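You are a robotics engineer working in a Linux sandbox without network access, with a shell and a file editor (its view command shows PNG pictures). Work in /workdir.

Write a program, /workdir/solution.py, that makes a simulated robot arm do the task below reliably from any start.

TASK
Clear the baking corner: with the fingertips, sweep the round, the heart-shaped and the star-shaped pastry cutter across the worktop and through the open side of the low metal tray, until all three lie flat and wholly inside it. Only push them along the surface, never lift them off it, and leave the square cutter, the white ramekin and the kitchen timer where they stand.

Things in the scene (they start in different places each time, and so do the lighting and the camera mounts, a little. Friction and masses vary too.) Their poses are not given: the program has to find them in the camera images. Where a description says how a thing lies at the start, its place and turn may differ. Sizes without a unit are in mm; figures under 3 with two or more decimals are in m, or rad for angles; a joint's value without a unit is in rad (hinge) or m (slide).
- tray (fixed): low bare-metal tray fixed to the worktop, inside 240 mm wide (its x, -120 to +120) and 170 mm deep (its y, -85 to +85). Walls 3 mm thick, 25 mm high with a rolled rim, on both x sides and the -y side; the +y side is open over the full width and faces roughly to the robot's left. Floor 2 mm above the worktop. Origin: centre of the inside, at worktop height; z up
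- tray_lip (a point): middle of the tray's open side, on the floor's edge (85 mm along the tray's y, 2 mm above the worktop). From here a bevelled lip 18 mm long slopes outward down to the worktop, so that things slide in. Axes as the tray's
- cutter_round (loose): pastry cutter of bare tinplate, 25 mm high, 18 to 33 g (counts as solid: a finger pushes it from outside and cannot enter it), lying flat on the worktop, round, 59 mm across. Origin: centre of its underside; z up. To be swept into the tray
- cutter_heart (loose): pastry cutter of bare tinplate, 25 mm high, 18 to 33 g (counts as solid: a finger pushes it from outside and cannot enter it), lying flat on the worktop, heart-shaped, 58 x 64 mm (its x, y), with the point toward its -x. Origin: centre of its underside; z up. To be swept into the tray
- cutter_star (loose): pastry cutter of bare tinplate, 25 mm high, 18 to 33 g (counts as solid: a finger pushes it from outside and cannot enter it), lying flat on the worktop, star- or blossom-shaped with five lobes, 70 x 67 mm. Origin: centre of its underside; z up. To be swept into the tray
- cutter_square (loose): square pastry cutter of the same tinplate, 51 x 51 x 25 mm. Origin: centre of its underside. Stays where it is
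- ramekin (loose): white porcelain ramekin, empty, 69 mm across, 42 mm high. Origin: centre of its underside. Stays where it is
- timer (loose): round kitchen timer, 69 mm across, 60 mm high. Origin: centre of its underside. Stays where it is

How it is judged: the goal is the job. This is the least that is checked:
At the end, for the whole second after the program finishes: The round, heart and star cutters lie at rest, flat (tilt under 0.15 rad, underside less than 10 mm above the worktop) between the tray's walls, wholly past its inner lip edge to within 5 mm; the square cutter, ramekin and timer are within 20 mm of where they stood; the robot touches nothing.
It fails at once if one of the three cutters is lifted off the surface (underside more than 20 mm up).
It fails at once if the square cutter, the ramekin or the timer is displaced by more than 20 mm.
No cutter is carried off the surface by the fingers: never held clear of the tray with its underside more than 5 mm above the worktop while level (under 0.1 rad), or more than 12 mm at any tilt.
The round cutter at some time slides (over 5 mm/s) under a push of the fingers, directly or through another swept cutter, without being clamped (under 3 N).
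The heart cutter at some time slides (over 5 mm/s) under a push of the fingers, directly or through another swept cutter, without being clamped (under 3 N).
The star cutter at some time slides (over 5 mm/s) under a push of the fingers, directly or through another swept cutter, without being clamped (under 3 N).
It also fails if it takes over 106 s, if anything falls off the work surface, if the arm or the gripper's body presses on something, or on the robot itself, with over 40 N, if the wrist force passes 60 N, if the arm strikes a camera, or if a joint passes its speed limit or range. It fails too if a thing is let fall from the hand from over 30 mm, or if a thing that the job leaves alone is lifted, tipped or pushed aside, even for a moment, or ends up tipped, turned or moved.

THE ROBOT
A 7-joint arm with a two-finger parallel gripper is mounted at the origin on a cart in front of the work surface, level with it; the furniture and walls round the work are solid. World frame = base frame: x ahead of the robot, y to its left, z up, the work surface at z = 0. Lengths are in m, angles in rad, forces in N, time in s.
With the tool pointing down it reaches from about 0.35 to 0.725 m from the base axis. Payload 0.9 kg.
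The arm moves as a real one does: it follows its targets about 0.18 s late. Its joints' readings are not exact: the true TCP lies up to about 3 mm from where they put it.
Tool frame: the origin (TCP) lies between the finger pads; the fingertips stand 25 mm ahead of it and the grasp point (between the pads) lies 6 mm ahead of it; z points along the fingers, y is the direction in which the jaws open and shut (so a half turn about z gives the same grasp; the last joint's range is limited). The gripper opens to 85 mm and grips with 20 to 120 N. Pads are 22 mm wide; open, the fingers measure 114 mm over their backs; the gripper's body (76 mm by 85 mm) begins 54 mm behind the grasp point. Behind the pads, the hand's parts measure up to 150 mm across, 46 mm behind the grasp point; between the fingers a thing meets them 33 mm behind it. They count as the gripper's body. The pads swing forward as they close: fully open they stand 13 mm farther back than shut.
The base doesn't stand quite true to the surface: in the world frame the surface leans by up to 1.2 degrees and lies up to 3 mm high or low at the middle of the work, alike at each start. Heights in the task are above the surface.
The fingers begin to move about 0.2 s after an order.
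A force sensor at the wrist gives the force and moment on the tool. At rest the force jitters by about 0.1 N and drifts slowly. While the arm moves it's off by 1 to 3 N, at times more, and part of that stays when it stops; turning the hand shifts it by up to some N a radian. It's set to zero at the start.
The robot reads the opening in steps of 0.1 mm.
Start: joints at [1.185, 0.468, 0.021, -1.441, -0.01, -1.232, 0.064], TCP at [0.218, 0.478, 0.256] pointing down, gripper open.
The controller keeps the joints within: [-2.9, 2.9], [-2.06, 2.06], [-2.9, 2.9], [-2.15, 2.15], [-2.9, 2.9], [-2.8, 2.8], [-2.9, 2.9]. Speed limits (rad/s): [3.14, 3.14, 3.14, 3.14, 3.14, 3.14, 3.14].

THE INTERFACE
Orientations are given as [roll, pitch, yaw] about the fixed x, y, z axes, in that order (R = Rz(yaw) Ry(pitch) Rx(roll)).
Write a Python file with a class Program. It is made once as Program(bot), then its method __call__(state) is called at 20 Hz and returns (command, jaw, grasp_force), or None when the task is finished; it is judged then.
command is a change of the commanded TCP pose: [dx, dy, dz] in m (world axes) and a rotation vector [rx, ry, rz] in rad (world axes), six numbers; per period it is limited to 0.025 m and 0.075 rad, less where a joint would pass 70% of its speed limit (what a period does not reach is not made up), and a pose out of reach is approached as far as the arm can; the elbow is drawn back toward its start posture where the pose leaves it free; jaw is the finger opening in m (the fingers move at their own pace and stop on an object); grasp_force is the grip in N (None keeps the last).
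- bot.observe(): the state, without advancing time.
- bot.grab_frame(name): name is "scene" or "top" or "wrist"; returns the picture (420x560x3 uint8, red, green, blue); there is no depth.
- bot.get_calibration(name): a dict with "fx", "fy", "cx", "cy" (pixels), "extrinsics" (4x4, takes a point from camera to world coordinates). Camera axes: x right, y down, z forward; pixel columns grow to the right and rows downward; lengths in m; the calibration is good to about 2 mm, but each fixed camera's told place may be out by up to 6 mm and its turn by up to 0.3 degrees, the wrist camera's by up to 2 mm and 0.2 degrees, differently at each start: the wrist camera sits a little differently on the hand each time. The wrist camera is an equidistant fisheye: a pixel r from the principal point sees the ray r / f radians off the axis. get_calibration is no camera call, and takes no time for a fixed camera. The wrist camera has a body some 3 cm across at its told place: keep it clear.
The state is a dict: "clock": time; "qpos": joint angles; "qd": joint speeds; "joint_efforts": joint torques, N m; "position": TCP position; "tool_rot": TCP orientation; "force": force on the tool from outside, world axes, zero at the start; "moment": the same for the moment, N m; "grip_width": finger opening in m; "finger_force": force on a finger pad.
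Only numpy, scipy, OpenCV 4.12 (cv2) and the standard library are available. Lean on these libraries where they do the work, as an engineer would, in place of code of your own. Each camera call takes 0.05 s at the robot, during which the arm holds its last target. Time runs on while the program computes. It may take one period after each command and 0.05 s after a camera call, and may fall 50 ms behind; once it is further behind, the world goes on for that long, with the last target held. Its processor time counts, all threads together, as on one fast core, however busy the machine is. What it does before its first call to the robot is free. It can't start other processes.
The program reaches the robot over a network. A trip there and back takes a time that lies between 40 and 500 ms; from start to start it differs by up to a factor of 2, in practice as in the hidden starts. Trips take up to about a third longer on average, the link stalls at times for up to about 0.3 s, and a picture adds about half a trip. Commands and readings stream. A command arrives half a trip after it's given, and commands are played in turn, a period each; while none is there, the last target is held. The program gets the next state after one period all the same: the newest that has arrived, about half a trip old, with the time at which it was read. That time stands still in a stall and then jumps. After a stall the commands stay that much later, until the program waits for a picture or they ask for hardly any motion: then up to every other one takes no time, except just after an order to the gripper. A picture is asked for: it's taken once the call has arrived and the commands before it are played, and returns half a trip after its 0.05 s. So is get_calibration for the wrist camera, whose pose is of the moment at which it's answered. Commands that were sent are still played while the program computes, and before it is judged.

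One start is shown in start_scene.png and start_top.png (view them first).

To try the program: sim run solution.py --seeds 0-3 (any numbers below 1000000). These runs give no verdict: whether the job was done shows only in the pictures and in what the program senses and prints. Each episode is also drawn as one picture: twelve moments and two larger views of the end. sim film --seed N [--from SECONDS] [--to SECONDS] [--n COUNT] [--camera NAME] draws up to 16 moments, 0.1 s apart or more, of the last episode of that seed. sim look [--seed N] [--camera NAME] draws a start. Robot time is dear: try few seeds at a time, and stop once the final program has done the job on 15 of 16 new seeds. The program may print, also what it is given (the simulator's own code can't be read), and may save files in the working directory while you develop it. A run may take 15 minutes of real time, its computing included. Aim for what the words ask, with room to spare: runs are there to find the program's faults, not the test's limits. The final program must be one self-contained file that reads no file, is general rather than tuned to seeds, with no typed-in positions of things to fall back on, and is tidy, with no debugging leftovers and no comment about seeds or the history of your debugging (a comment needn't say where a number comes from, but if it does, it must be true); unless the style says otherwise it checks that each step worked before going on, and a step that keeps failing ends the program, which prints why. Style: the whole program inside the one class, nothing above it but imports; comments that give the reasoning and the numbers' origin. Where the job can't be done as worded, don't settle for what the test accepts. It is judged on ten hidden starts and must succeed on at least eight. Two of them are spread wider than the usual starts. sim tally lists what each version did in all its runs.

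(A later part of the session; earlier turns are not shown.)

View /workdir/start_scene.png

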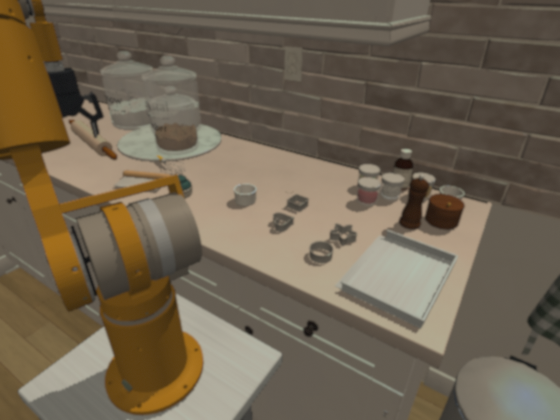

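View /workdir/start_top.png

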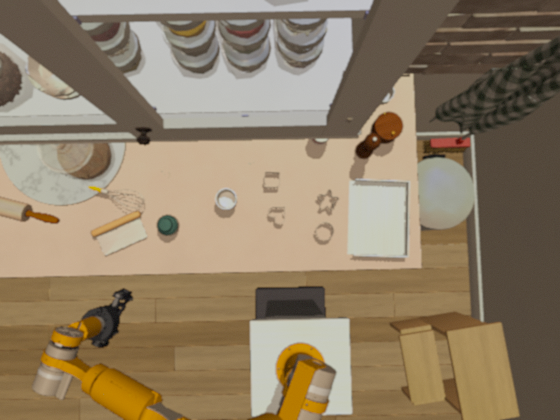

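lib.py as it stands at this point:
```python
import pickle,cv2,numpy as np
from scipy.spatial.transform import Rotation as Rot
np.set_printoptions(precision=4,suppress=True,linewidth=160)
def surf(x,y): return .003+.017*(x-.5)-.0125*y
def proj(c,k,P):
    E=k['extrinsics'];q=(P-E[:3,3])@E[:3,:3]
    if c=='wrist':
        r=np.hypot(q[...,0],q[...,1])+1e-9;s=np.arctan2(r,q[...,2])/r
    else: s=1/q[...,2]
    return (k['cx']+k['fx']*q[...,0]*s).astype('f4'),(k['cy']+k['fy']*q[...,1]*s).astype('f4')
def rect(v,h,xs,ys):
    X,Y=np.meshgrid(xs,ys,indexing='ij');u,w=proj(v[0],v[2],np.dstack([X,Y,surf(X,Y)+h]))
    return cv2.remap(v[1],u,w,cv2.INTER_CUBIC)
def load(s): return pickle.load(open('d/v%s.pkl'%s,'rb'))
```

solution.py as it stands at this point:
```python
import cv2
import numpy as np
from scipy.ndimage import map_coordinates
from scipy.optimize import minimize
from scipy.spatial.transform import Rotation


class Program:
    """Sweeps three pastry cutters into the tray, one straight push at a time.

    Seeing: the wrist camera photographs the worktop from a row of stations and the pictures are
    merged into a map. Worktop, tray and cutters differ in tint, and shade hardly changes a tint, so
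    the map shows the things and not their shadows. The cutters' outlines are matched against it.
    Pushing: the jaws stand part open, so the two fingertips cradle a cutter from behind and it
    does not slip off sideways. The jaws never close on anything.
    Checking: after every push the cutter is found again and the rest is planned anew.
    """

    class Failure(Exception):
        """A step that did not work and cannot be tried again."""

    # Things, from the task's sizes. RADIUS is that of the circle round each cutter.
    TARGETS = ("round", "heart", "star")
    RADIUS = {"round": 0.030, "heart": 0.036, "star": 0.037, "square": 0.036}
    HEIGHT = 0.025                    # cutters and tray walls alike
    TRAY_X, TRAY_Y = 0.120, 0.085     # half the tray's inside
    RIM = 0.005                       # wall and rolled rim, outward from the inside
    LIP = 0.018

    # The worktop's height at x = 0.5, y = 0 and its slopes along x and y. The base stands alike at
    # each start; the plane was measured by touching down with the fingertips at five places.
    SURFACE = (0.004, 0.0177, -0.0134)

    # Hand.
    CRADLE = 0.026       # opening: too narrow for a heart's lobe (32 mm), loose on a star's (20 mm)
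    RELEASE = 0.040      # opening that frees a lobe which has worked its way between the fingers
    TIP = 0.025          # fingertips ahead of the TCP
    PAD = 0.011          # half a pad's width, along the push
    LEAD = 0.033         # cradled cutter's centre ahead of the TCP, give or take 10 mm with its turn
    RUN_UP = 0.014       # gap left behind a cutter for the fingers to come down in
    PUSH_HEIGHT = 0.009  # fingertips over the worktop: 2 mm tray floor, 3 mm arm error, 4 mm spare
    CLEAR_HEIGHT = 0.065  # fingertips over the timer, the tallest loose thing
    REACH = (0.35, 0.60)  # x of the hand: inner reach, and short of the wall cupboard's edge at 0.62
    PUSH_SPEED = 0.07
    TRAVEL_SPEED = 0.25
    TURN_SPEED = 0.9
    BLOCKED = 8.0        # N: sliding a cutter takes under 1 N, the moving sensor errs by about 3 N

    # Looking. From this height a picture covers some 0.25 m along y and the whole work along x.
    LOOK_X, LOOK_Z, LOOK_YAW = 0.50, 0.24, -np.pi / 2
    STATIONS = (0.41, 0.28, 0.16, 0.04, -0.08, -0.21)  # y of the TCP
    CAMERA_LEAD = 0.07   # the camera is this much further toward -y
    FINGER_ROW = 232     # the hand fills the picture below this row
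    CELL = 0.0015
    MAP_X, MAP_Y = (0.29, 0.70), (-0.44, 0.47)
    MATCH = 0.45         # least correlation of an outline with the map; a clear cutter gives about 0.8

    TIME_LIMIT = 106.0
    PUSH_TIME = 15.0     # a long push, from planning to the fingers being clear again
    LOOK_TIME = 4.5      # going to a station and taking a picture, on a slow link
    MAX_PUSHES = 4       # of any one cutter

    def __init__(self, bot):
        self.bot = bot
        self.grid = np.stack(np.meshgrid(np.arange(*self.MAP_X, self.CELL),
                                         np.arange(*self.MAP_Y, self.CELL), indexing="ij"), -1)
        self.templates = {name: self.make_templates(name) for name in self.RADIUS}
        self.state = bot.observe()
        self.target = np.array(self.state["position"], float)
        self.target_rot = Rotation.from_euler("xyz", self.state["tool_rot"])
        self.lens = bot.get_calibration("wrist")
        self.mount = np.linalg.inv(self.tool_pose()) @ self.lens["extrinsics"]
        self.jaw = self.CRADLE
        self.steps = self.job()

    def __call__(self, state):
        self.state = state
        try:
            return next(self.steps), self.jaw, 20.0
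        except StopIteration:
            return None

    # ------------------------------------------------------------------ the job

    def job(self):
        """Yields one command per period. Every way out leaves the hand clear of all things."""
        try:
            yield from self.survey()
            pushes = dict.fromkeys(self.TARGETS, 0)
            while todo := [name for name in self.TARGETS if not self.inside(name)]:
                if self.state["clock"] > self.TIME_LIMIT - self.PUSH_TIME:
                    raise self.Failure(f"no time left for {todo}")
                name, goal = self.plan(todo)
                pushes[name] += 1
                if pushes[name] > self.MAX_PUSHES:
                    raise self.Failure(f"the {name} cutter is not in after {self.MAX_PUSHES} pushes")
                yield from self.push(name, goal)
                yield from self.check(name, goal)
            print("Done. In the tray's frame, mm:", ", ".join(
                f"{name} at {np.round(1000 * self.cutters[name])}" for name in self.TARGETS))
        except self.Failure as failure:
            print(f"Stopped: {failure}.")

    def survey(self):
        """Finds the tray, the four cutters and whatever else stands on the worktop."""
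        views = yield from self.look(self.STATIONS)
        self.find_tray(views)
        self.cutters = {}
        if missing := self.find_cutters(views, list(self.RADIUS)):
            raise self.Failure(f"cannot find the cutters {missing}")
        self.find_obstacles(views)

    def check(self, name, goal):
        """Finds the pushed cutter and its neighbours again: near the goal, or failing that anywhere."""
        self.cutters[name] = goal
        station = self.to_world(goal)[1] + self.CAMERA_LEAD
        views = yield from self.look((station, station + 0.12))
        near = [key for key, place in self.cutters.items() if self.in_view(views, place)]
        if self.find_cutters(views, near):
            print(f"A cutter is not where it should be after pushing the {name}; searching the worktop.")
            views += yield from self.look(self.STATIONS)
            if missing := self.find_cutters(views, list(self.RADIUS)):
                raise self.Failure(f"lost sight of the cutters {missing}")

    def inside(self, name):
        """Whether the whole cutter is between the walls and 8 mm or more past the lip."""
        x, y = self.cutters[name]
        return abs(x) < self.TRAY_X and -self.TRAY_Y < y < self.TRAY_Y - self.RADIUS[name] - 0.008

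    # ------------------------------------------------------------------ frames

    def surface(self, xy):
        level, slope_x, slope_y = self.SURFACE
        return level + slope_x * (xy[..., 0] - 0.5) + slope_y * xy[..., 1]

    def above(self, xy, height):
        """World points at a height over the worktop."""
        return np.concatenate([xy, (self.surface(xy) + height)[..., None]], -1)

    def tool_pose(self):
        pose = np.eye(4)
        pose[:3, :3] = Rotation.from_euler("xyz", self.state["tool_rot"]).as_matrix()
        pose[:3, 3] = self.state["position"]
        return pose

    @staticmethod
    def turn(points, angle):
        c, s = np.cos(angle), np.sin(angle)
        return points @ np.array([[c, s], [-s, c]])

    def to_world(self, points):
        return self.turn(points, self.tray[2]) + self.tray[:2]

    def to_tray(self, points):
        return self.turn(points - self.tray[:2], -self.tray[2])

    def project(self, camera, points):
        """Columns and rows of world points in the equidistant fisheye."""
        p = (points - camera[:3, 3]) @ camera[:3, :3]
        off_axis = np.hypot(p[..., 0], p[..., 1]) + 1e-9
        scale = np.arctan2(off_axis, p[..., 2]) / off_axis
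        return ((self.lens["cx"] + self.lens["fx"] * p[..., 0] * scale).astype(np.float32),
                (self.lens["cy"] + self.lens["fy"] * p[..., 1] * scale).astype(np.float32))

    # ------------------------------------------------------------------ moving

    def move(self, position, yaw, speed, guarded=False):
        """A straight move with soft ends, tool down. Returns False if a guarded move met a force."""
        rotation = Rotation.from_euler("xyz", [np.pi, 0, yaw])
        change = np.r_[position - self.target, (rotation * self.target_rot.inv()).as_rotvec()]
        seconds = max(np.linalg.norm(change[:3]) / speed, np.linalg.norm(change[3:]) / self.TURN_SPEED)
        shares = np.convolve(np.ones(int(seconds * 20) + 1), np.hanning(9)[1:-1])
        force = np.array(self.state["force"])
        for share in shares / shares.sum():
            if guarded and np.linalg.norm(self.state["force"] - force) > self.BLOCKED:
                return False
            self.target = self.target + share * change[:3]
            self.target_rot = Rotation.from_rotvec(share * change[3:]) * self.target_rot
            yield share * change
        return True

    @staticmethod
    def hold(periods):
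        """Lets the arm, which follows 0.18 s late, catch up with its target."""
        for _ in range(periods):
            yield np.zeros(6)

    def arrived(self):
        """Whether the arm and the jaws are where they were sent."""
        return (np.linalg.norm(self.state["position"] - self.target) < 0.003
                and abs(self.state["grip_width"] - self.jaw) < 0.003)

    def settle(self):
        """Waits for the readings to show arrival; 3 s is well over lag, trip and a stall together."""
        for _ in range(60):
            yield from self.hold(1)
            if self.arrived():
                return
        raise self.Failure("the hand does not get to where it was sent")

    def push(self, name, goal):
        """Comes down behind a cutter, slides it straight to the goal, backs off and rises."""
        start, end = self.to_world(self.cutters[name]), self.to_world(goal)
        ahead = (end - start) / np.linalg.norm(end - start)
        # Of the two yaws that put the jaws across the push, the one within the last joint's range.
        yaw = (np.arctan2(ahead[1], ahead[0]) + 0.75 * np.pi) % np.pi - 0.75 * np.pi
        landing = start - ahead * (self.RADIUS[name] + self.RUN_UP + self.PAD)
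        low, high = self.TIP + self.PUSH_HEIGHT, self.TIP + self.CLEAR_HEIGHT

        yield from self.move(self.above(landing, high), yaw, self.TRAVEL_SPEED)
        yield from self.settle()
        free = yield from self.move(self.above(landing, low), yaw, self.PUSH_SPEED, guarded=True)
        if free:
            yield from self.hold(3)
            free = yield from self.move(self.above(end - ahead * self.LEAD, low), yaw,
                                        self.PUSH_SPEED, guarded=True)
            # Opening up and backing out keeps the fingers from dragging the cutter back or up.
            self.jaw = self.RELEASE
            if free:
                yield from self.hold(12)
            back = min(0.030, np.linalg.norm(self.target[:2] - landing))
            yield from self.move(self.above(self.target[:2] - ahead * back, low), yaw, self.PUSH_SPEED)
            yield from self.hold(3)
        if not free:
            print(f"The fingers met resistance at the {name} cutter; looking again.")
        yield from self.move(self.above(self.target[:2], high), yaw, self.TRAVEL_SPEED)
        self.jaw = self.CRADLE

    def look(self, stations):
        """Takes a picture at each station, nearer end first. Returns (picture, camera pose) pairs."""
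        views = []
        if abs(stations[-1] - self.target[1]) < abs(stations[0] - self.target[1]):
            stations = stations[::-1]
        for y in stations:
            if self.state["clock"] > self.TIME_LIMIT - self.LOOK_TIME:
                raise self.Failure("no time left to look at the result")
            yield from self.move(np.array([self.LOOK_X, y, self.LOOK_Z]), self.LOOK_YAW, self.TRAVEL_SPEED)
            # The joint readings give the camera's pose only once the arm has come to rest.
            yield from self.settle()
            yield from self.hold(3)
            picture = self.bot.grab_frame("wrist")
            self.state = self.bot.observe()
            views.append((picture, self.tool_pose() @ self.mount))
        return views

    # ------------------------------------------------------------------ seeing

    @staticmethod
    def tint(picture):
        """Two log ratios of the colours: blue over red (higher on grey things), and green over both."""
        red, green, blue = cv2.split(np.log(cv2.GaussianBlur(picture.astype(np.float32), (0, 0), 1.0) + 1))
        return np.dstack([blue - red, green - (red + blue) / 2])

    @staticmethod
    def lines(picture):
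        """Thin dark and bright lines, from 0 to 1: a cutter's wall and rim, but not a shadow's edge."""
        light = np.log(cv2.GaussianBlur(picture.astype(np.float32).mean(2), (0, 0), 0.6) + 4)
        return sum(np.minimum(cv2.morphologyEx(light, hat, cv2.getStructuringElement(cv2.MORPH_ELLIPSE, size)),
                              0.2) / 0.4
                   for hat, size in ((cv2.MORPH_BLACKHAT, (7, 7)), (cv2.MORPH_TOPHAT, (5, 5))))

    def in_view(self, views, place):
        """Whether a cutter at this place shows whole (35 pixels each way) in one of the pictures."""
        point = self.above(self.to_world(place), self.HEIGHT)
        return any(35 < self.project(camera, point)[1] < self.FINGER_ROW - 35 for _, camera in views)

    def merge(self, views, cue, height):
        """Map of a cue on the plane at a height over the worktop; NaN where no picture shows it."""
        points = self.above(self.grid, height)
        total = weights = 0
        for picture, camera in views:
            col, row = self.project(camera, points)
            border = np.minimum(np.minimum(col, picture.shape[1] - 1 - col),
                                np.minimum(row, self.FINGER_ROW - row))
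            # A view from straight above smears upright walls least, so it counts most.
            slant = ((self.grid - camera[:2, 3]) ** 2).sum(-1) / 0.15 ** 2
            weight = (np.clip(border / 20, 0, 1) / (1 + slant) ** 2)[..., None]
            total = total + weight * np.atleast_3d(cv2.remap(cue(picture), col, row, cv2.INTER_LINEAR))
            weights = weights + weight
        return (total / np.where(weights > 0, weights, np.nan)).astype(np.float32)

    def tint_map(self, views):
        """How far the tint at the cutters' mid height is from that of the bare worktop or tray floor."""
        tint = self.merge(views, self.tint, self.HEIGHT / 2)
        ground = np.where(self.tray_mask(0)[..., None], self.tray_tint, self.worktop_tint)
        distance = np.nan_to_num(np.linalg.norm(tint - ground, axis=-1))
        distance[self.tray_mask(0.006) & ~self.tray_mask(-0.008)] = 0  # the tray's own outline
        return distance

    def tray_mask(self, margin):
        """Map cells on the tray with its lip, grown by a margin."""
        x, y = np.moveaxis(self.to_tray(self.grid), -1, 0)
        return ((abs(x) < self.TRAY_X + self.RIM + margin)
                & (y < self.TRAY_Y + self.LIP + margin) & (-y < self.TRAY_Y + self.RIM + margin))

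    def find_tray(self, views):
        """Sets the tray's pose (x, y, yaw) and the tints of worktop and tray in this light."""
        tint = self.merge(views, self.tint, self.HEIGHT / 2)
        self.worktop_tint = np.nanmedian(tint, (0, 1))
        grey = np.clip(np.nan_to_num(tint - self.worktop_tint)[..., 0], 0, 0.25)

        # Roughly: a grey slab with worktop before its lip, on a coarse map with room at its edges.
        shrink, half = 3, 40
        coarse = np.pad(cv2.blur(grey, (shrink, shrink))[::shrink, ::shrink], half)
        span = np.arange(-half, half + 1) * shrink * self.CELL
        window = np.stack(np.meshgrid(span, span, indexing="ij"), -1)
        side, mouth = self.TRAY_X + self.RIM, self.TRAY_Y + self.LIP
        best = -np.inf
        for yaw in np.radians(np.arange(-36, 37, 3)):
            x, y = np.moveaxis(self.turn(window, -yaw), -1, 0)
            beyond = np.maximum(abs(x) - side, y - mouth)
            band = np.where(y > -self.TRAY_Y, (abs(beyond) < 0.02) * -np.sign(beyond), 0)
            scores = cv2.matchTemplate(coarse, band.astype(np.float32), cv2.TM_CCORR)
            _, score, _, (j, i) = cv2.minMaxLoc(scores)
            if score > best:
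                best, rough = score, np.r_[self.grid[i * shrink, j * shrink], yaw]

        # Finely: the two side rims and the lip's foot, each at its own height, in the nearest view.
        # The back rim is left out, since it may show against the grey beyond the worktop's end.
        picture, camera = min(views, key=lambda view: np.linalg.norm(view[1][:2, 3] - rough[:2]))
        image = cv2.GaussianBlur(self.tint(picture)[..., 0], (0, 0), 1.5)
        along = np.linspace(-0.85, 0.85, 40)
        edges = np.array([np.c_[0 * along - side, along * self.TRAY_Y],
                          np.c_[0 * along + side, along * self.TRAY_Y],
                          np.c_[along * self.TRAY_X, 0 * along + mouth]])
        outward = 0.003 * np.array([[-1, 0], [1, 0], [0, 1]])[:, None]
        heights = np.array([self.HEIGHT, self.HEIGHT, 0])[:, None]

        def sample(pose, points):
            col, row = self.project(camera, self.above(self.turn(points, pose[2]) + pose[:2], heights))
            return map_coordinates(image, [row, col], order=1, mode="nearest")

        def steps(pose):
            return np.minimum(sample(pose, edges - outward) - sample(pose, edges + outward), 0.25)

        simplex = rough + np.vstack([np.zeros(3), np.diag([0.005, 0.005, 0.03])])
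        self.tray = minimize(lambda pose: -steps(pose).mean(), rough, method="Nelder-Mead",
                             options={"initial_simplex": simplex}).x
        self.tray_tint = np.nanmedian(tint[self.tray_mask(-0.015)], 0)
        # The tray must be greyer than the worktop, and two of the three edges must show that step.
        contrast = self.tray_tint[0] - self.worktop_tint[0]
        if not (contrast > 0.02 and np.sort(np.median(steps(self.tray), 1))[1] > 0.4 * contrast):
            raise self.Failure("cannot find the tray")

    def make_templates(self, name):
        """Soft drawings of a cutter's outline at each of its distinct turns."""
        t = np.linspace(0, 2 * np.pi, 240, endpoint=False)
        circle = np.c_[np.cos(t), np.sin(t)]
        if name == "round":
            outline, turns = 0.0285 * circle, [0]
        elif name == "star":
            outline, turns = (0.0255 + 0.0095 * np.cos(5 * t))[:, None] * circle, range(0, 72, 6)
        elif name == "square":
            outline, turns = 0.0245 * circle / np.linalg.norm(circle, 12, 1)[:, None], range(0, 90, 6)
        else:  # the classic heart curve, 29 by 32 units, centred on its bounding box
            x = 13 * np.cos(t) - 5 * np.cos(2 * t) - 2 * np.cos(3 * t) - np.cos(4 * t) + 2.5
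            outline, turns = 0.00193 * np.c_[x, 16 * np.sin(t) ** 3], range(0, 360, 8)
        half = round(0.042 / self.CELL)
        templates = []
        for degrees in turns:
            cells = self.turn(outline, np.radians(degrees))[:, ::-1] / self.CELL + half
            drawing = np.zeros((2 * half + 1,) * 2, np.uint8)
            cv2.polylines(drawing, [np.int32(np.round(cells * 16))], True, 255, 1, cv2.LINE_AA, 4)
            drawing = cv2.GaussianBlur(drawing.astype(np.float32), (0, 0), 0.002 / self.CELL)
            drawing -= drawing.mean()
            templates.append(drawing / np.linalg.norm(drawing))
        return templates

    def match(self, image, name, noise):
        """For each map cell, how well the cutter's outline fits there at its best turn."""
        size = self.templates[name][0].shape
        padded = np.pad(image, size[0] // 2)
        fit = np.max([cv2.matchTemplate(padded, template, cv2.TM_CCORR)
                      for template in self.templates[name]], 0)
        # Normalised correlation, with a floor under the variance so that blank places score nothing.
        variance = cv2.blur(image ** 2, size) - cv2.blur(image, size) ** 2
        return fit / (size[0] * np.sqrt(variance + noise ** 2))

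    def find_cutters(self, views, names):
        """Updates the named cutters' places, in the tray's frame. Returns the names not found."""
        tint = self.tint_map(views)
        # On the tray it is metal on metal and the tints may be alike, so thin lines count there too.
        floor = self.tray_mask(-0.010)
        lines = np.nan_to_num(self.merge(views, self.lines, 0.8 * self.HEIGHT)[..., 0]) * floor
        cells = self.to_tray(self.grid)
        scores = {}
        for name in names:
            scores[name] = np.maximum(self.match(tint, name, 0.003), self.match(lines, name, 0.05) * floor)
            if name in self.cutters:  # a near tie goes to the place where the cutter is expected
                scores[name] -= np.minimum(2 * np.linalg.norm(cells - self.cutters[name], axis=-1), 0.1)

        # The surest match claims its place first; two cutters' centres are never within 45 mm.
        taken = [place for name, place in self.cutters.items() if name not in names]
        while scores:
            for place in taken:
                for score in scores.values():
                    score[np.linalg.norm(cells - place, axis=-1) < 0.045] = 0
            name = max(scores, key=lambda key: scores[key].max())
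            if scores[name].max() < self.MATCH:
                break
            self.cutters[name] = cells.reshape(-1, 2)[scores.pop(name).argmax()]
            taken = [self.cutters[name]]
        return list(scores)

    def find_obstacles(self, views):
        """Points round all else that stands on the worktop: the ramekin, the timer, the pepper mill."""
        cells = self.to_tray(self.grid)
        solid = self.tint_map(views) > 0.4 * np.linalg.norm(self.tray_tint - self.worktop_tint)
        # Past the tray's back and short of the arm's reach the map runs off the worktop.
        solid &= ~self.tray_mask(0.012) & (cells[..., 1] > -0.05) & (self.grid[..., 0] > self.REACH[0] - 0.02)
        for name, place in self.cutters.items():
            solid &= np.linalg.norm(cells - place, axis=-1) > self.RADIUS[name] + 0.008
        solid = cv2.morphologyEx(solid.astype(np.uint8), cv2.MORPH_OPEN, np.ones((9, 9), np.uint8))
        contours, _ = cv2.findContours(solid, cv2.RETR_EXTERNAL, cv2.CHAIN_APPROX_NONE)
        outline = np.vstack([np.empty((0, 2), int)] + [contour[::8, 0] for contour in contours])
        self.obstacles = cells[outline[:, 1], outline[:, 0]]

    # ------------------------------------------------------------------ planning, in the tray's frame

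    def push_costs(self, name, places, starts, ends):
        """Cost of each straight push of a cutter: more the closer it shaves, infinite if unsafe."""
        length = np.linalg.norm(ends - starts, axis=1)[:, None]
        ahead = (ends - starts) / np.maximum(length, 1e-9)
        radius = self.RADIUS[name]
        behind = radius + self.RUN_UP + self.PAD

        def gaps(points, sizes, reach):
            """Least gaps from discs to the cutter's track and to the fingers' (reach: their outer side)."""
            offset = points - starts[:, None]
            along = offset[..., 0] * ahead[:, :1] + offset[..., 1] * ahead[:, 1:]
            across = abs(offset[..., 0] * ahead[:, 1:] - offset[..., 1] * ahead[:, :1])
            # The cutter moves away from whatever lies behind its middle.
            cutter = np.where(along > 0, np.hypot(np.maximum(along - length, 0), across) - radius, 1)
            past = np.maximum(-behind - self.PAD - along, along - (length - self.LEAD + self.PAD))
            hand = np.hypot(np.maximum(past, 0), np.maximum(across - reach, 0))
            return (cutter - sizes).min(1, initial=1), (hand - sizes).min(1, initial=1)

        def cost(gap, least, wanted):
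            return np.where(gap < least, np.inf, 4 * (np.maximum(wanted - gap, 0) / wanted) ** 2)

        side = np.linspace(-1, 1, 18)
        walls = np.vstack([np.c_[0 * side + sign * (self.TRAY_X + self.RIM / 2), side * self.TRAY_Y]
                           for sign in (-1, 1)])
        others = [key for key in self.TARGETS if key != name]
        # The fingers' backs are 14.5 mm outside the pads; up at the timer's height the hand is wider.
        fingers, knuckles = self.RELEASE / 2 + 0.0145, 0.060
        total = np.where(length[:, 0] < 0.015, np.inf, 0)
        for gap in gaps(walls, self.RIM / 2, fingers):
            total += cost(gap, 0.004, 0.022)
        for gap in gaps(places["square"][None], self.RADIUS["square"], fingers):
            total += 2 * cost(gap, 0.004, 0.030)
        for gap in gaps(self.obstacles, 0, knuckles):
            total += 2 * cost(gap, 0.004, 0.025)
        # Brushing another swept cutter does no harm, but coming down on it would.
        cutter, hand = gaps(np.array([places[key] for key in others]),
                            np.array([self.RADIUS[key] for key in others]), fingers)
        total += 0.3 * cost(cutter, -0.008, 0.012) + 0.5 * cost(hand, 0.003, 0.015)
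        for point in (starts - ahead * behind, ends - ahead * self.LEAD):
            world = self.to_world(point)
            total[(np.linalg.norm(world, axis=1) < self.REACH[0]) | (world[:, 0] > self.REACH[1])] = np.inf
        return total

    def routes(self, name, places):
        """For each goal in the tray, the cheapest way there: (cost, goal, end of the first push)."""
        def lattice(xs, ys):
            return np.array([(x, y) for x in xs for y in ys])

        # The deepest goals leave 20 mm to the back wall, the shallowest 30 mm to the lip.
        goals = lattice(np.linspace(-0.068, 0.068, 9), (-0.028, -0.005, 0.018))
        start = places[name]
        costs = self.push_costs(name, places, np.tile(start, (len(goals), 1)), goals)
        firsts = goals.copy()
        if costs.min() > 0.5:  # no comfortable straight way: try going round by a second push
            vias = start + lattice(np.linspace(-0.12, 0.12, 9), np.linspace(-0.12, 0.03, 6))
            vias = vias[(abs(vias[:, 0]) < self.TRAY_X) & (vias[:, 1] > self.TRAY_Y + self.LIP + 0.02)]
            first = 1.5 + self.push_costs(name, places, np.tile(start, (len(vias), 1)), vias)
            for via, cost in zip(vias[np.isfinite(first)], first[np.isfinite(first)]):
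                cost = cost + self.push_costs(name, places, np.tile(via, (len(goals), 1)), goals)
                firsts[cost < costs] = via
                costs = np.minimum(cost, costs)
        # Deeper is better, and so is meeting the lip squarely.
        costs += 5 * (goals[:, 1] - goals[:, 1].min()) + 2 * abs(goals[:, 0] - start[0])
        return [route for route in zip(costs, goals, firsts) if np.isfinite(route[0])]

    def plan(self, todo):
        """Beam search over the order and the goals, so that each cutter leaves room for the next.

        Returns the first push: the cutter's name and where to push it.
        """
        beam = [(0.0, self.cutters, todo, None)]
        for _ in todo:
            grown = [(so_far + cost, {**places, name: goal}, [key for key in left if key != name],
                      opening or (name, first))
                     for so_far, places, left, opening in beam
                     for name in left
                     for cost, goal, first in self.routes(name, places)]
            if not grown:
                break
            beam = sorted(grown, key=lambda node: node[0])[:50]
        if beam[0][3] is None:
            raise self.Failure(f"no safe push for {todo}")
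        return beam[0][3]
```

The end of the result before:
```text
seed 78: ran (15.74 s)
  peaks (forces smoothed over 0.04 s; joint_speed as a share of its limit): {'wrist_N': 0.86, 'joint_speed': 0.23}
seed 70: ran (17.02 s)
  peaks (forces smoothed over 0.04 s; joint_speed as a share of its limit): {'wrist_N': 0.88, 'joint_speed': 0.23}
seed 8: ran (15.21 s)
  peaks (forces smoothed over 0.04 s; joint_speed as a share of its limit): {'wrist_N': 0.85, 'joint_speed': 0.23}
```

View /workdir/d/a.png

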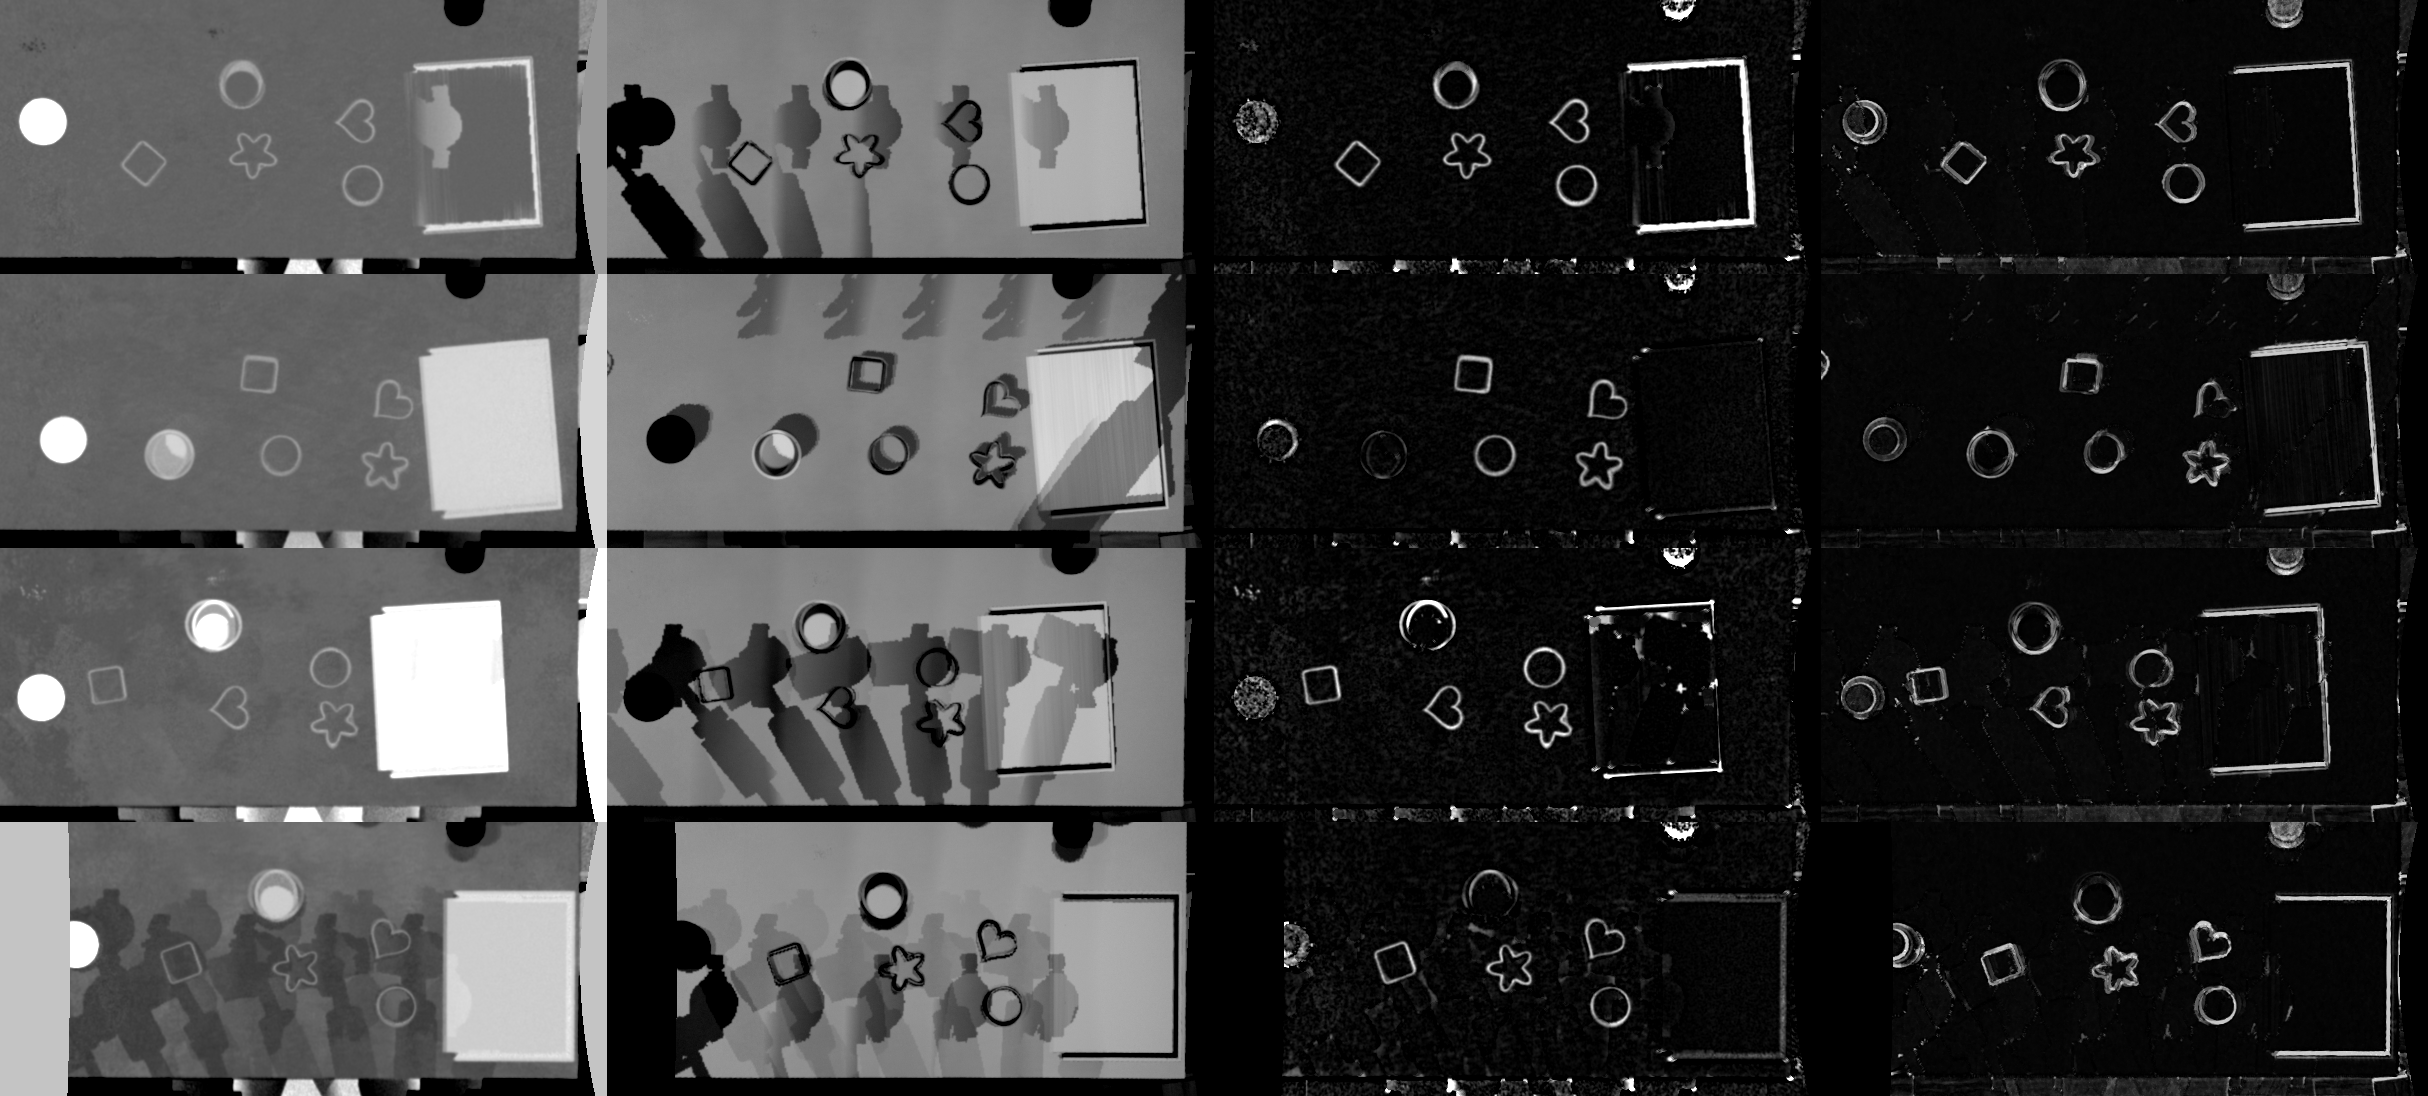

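```bash
cd /workdir; cat > ed.py <<'E'
s=open('solution.py').read()
def rep(a,b):
    global s
    assert s.count(a)==1,a
    s=s.replace(a,b)
def between(a,b,new):
    global s
    i=s.index(a);j=s.index(b,i);s=s[:i]+new+s[j:]
def save(): open('solution.py','w').write(s)
E
python3 - <<'E'
from ed import *
rep('''"star": 0.037, "square": 0.036}
''','''"star": 0.037, "square": 0.036, "ramekin": 0.035}
    RAMEKIN_HEIGHT = 0.042
''')
rep("circle round each cutter","circle round each thing")
between("    @staticmethod\n    def tint(","    def in_view",'''    @staticmethod
    def greyness(picture):
        """Log of blue over red: low on the warm worktop, higher on the cutters, highest on the tray."""
        colour = cv2.GaussianBlur(picture.astype(np.float32), (0, 0), 1.0) + 1
        return np.log(colour[..., 2] / colour[..., 0])

    @staticmethod
    def brightness(picture):
        return np.log(cv2.GaussianBlur(picture.astype(np.float32).mean(2), (0, 0), 0.6) + 4)

    @staticmethod
    def ridges(image, width):
        """What stands above its surroundings and is thinner than width. A shadow's edge is no ridge."""
        kernel = cv2.getStructuringElement(cv2.MORPH_ELLIPSE, (width, width))
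        return cv2.morphologyEx(image, cv2.MORPH_TOPHAT, kernel)

    def bright_lines(self, picture):
        """Lit rims, from 0 to 1."""
        return np.minimum(self.ridges(self.brightness(picture), 7) / 0.2, 1)

    def lines(self, picture):
        """Lit rims and the dark walls under them, from 0 to 1."""
        return (self.bright_lines(picture) + np.minimum(self.ridges(-self.brightness(picture), 7) / 0.2, 1)) / 2

''')
rep('''            weight = (np.clip(border / 20, 0, 1) / (1 + slant) ** 2)[..., None]
            total = total + weight * np.atleast_3d(cv2.remap(cue(picture), col, row, cv2.INTER_LINEAR))''','''            weight = np.clip(border / 20, 0, 1) / (1 + slant) ** 2
            total = total + weight * cv2.remap(cue(picture), col, row, cv2.INTER_LINEAR)''')
rep("worktop; NaN where no picture shows it","worktop; its median where no picture shows it")
rep('''        return (total / np.where(weights > 0, weights, np.nan)).astype(np.float32)
''','''        merged = (total / np.maximum(weights, 1e-9)).astype(np.float32)
        return np.where(weights > 0, merged, np.median(merged[weights > 0]))
''')
between("    def tint_map","    def tray_mask","")
between('''        """Sets the tray's pose''',"        # Roughly",'''        """Sets the tray's pose: x, y, yaw."""
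        worktop = np.median(self.merge(views, self.brightness, 0))

        def paleness(picture):
            # Where the light is so strong that the tray's colour clips, it is still the brighter.
            return self.greyness(picture) + 0.5 * np.clip(self.brightness(picture) - worktop, 0, 0.15)

        pale = self.merge(views, paleness, self.HEIGHT / 2)
        pale = np.clip(pale - np.median(pale), 0, 0.25)

''')
rep("a grey slab with worktop before its lip","a pale slab with worktop beside and before it")
rep("cv2.blur(grey, (shrink","cv2.blur(pale, (shrink")
rep("cv2.GaussianBlur(self.tint(picture)[..., 0], (0, 0), 1.5)","cv2.GaussianBlur(paleness(picture), (0, 0), 1.5)")
between("        self.tray_tint = ",'            raise self.Failure("cannot find the tray','''        # The lip and at least one rim must show a step well above the pictures' noise (about 0.01).
        left, right, lip = np.median(steps(self.tray), 1)
        if min(lip, max(left, right)) < 0.02:
''')
rep("Soft drawings of a cutter's outline","Soft drawings of a thing's outline")
rep('''        elif name == "star":''','''        elif name == "ramekin":
            outline, turns = 0.033 * circle, [0]
        elif name == "star":''')
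between("    def match(","    # ------------------------------------------------------------------ planning",'''    def match(self, image, name, noise):
        """For each map cell, how well the thing's outline fits there at its best turn."""
        size = self.templates[name][0].shape
        padded = np.pad(image, size[0] // 2)
        fit = np.max([cv2.matchTemplate(padded, template, cv2.TM_CCORR)
                      for template in self.templates[name]], 0)
        # Normalised correlation, with a floor under the variance so that blank places score nothing.
        square, mean = (cv2.blur(power, size, borderType=cv2.BORDER_CONSTANT) for power in (image ** 2, image))
        return fit / (size[0] * np.sqrt(square - mean ** 2 + noise ** 2))

    def score_maps(self, views, names):
        """For each named thing, a map of how much each place looks like it."""
        grey = self.merge(views, self.greyness, self.HEIGHT / 2)
        greyer, warmer = self.ridges(grey, 11), self.ridges(-grey, 11)
        lines = self.merge(views, self.lines, 0.8 * self.HEIGHT)
        floor, worktop = self.tray_mask(-0.010), ~self.tray_mask(0.006) & self.on_worktop
        # Tinplate is greyer than the worktop and warmer than the tray. Strong light can wash out
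        # or reverse the second, so on the tray two more cues are tried, each with its noise level.
        cues = (greyer * worktop + warmer * floor, 0.003), (greyer * floor, 0.003), (lines * floor, 0.05)
        scores = {}
        for name in names:
            if name == "ramekin":
                rims = self.merge(views, self.bright_lines, self.RAMEKIN_HEIGHT)
                scores[name] = self.match(rims * worktop, name, 0.05)
            else:
                scores[name] = np.max([self.match(cue, name, noise) for cue, noise in cues], 0)
        return scores

    def find_things(self, views, names):
        """Updates the named things' places, in the tray's frame. Returns the names not found."""
        cells = self.to_tray(self.grid)
        scores = self.score_maps(views, names)
        for name in scores.keys() & self.places.keys():  # a near tie goes to the expected place
            scores[name] -= np.minimum(2 * np.linalg.norm(cells - self.places[name], axis=-1), 0.1)

        # The surest match claims its place first; two things' centres are never within 45 mm.
        taken = [place for name, place in self.places.items() if name not in names]
        while scores:
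            for place in taken:
                for score in scores.values():
                    score[np.linalg.norm(cells - place, axis=-1) < 0.045] = 0
            name = max(scores, key=lambda key: scores[key].max())
            if scores[name].max() < self.MATCH:
                break
            self.places[name] = cells.reshape(-1, 2)[scores.pop(name).argmax()]
            taken = [self.places[name]]
        return list(scores)

    def find_obstacles(self, views):
        """Points round the strongly coloured things: the timer, and the pepper mill by the tray."""
        grey = self.merge(views, self.greyness, self.HEIGHT)
        # Metal, porcelain and shadows all stay within about 0.25 of the worktop's greyness.
        solid = (abs(grey - np.median(grey)) > 0.3) & self.on_worktop & ~self.tray_mask(0.012)
        solid = cv2.morphologyEx(solid.astype(np.uint8), cv2.MORPH_OPEN, np.ones((9, 9), np.uint8))
        contours, _ = cv2.findContours(solid, cv2.RETR_EXTERNAL, cv2.CHAIN_APPROX_NONE)
        outline = np.vstack([np.empty((0, 2), int)] + [contour[::8, 0] for contour in contours])
        self.obstacles = self.to_tray(self.grid[outline[:, 1], outline[:, 0]])

''')
between("    def survey","    def inside",'''    def survey(self):
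        """Finds the tray, the cutters and whatever else stands on the worktop."""
        views = yield from self.look(self.STATIONS)
        self.find_tray(views)
        # Past the tray's middle and short of the arm's reach the map nears the worktop's edges.
        self.on_worktop = (self.to_tray(self.grid)[..., 1] > 0) & (self.grid[..., 0] > self.REACH[0] - 0.025)
        # The square cutter and the ramekin may stand beyond the map, where the hand never goes.
        self.places = {}
        if missing := set(self.find_things(views, list(self.RADIUS))) & set(self.TARGETS):
            raise self.Failure(f"cannot find the cutters {sorted(missing)}")
        self.find_obstacles(views)

    def check(self, name, goal):
        """Finds the pushed cutter and its neighbours again: near the goal, or failing that anywhere."""
        self.places[name] = goal
        station = self.to_world(goal)[1] + self.CAMERA_LEAD
        views = yield from self.look((station, station + 0.12))
        near = [key for key in self.TARGETS if self.in_view(views, self.places[key])]
        if self.find_things(views, near):
            print(f"A cutter is not where it should be after pushing the {name}; searching the worktop.")
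            views += yield from self.look(self.STATIONS[2:])
            if missing := self.find_things(views, self.TARGETS):
                raise self.Failure(f"lost sight of the cutters {missing}")

''')
between('''        for gap in gaps(places["square"]''',"        for gap in gaps(self.obstacles",'''        for key, reach in (("square", fingers), ("ramekin", knuckles)):
            if key in places:
                for gap in gaps(places[key][None], self.RADIUS[key], reach):
                    total += 2 * cost(gap, 0.004, 0.030)
''')
rep("up at the timer's height the hand is wider.","up at the height of the ramekin and\n        # the timer the hand is wider.")
import ed
ed.s=ed.s.replace("self.cutters","self.places")
save()
E
sed -i 's/s\.cutters/s.places/g' devtail.py
cat > off.py <<'E'
from lib import *
import solution,time,sys
class Bot:
    def __init__(s,lens): s.lens=lens
    def observe(s): return dict(position=np.zeros(3),tool_rot=np.zeros(3),clock=0)
    def get_calibration(s,n): return s.lens
def mk(lens): return solution.Program(Bot(lens))
def survey(p,v):
    def look(_):
        return v; yield
    p.look=look; list(p.survey())
def viz(p,views,found):
    im=np.dstack([p.merge(views,lambda x:x[...,c].astype('f4'),.02) for c in (2,1,0)]).astype('u1')
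    px=lambda q:tuple(np.int32(np.round((p.to_world(np.array(q))-p.grid[0,0])/p.CELL))[::-1].tolist())
    cv2.polylines(im,[np.array([px(q) for q in((-.12,.085),(-.12,-.085),(.12,-.085),(.12,.085),(.12,.103),(-.12,.103))])],False,(0,0,255))
    for n,q in found.items(): cv2.circle(im,px(q),int(p.RADIUS[n]/p.CELL),dict(round=(0,255,0),heart=(0,0,255),star=(0,255,255),square=(255,0,0),ramekin=(255,255,0))[n])
    for q in p.obstacles: cv2.circle(im,px(q),1,(255,0,255))
    return im[::-1,::-1]
def rate(p,v,names):
    S=p.score_maps(v,list(p.RADIUS));T=p.to_tray(p.grid);o=[]
    for n in names:
        m=np.linalg.norm(T-p.places[n],axis=-1)<.012;o.append('%s %.2f/%.2f/%.2f'%(n,S[n][m].max(),max(S[k][m].max() for k in S if k!=n),S[n][~m].max()))
    return '  '.join(o)
if __name__=='__main__':
  rows=[]
  for s in sys.argv[1:]:
    r=pickle.load(open('d/r%s.pkl'%s,'rb'));p=mk(r['lens']);v=r['looks'][0]
    t=time.process_time();survey(p,v);t=time.process_time()-t
    print(s,p.tray,rate(p,v,list(p.places)),'cpu %.2f'%t);a=viz(p,v,p.places)
    for _,(n,g),k in r['plans']:
        v=r['looks'][k];p.places[n]=g;near=[k for k in p.TARGETS if p.in_view(v,p.places[k])];m=p.find_things(v,near)
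        print('    ',n,'off goal',((p.places[n]-g)*1e3).round(),m,rate(p,v,near))
    rows.append(np.hstack([a,viz(p,v,p.places)[:,350:]]))
  if len(rows)%2: rows.append(rows[0]*0)
  cv2.imwrite('d/a.png',np.vstack([np.hstack(rows[i:i+2]) for i in range(0,len(rows),2)]))
E
python3 off.py 78 70 8 24 0 20 25 11 1
```

View /workdir/d/a.png

```text
78 [ 0.4822 -0.2464  0.0627] heart 0.95/0.64/0.64  round 0.93/0.63/0.78  square 0.93/0.64/0.64  star 0.88/0.37/0.38  ramekin 0.73/0.78/0.21 cpu 1.36
70 [ 0.4681 -0.2718  0.0852] square 0.93/0.65/0.63  round 0.92/0.63/0.69  star 0.90/0.38/0.36  heart 0.89/0.62/0.65  ramekin 0.84/0.28/0.29 cpu 1.41
8 [ 0.4875 -0.1973  0.05  ] round 0.92/0.59/0.55  heart 0.90/0.65/0.61  square 0.89/0.61/0.65  star 0.88/0.38/0.34  ramekin 0.76/0.33/0.27 cpu 1.31
24 [ 0.4698 -0.3005 -0.0073] square 0.90/0.59/0.58  heart 0.88/0.58/0.59  star 0.87/0.35/0.33  round 0.86/0.57/0.58  ramekin 0.55/0.35/0.31 cpu 1.25
0 [ 0.4564 -0.2778 -0.1007] heart 0.93/0.61/0.64  round 0.93/0.64/0.65  square 0.91/0.65/0.64  star 0.87/0.35/0.38  ramekin 0.66/0.15/0.22 cpu 1.14
     round off goal [-1.  2.] [] round 0.81/0.56/0.41  heart 0.88/0.58/0.49
     heart off goal [11.  7.] [] round 0.77/0.49/0.34  heart 0.76/0.46/0.49
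     star off goal [6. 4.] [] round 0.73/0.44/0.33  heart 0.77/0.47/0.44  star 0.78/0.38/0.31
20 [ 0.4532 -0.2815  0.0013] heart 0.92/0.66/0.62  square 0.92/0.62/0.66  round 0.87/0.58/0.57  star 0.85/0.40/0.35  ramekin 0.75/0.13/0.25 cpu 1.14
     star off goal [-7.  6.] [] round 0.85/0.56/0.30  star 0.81/0.48/0.38
     round off goal [ 0. -0.] [] round 0.85/0.54/0.28  star 0.80/0.48/0.39
     heart off goal [ 0. 15.] [] round 0.83/0.51/0.42  heart 0.80/0.52/0.50  star 0.81/0.48/0.33
25 [ 0.477  -0.3209 -0.0349] star 0.89/0.40/0.38  round 0.89/0.60/0.58  heart 0.89/0.63/0.63  square 0.88/0.63/0.63  ramekin 0.85/0.43/0.27 cpu 1.13
     star off goal [1. 6.] [] round 0.89/0.63/0.34  star 0.91/0.44/0.30
     round off goal [ 3. -2.] [] round 0.88/0.59/0.34  star 0.89/0.45/0.29
     heart off goal [ 3. -7.] [] round 0.82/0.55/0.38  heart 0.77/0.48/0.50  star 0.83/0.39/0.31
11 [ 0.4685 -0.247  -0.1017] round 0.92/0.61/0.64  heart 0.90/0.63/0.62  star 0.90/0.38/0.40  square 0.88/0.64/0.63  ramekin 0.77/0.33/0.24 cpu 1.20
     heart off goal [-17.   5.] [] heart 0.86/0.62/0.42  star 0.85/0.37/0.36
     star off goal [-12.   1.] [] heart 0.87/0.64/0.42  star 0.85/0.42/0.35
     round off goal [-2. -1.] [] round 0.76/0.46/0.43  heart 0.81/0.52/0.41  star 0.83/0.40/0.31
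1 [ 0.4822 -0.2781  0.0832] round 0.93/0.65/0.62  heart 0.91/0.66/0.63  square 0.89/0.63/0.66  star 0.87/0.39/0.37  ramekin 0.85/0.30/0.22 cpu 1.22
     star off goal [14. -7.] [] round 0.89/0.64/0.37  star 0.82/0.43/0.41
     round off goal [ 1. -1.] [] round 0.90/0.61/0.38  star 0.83/0.41/0.40
     heart off goal [-14.  -0.] [] round 0.87/0.58/0.45  heart 0.79/0.56/0.52  star 0.80/0.44/0.45
```

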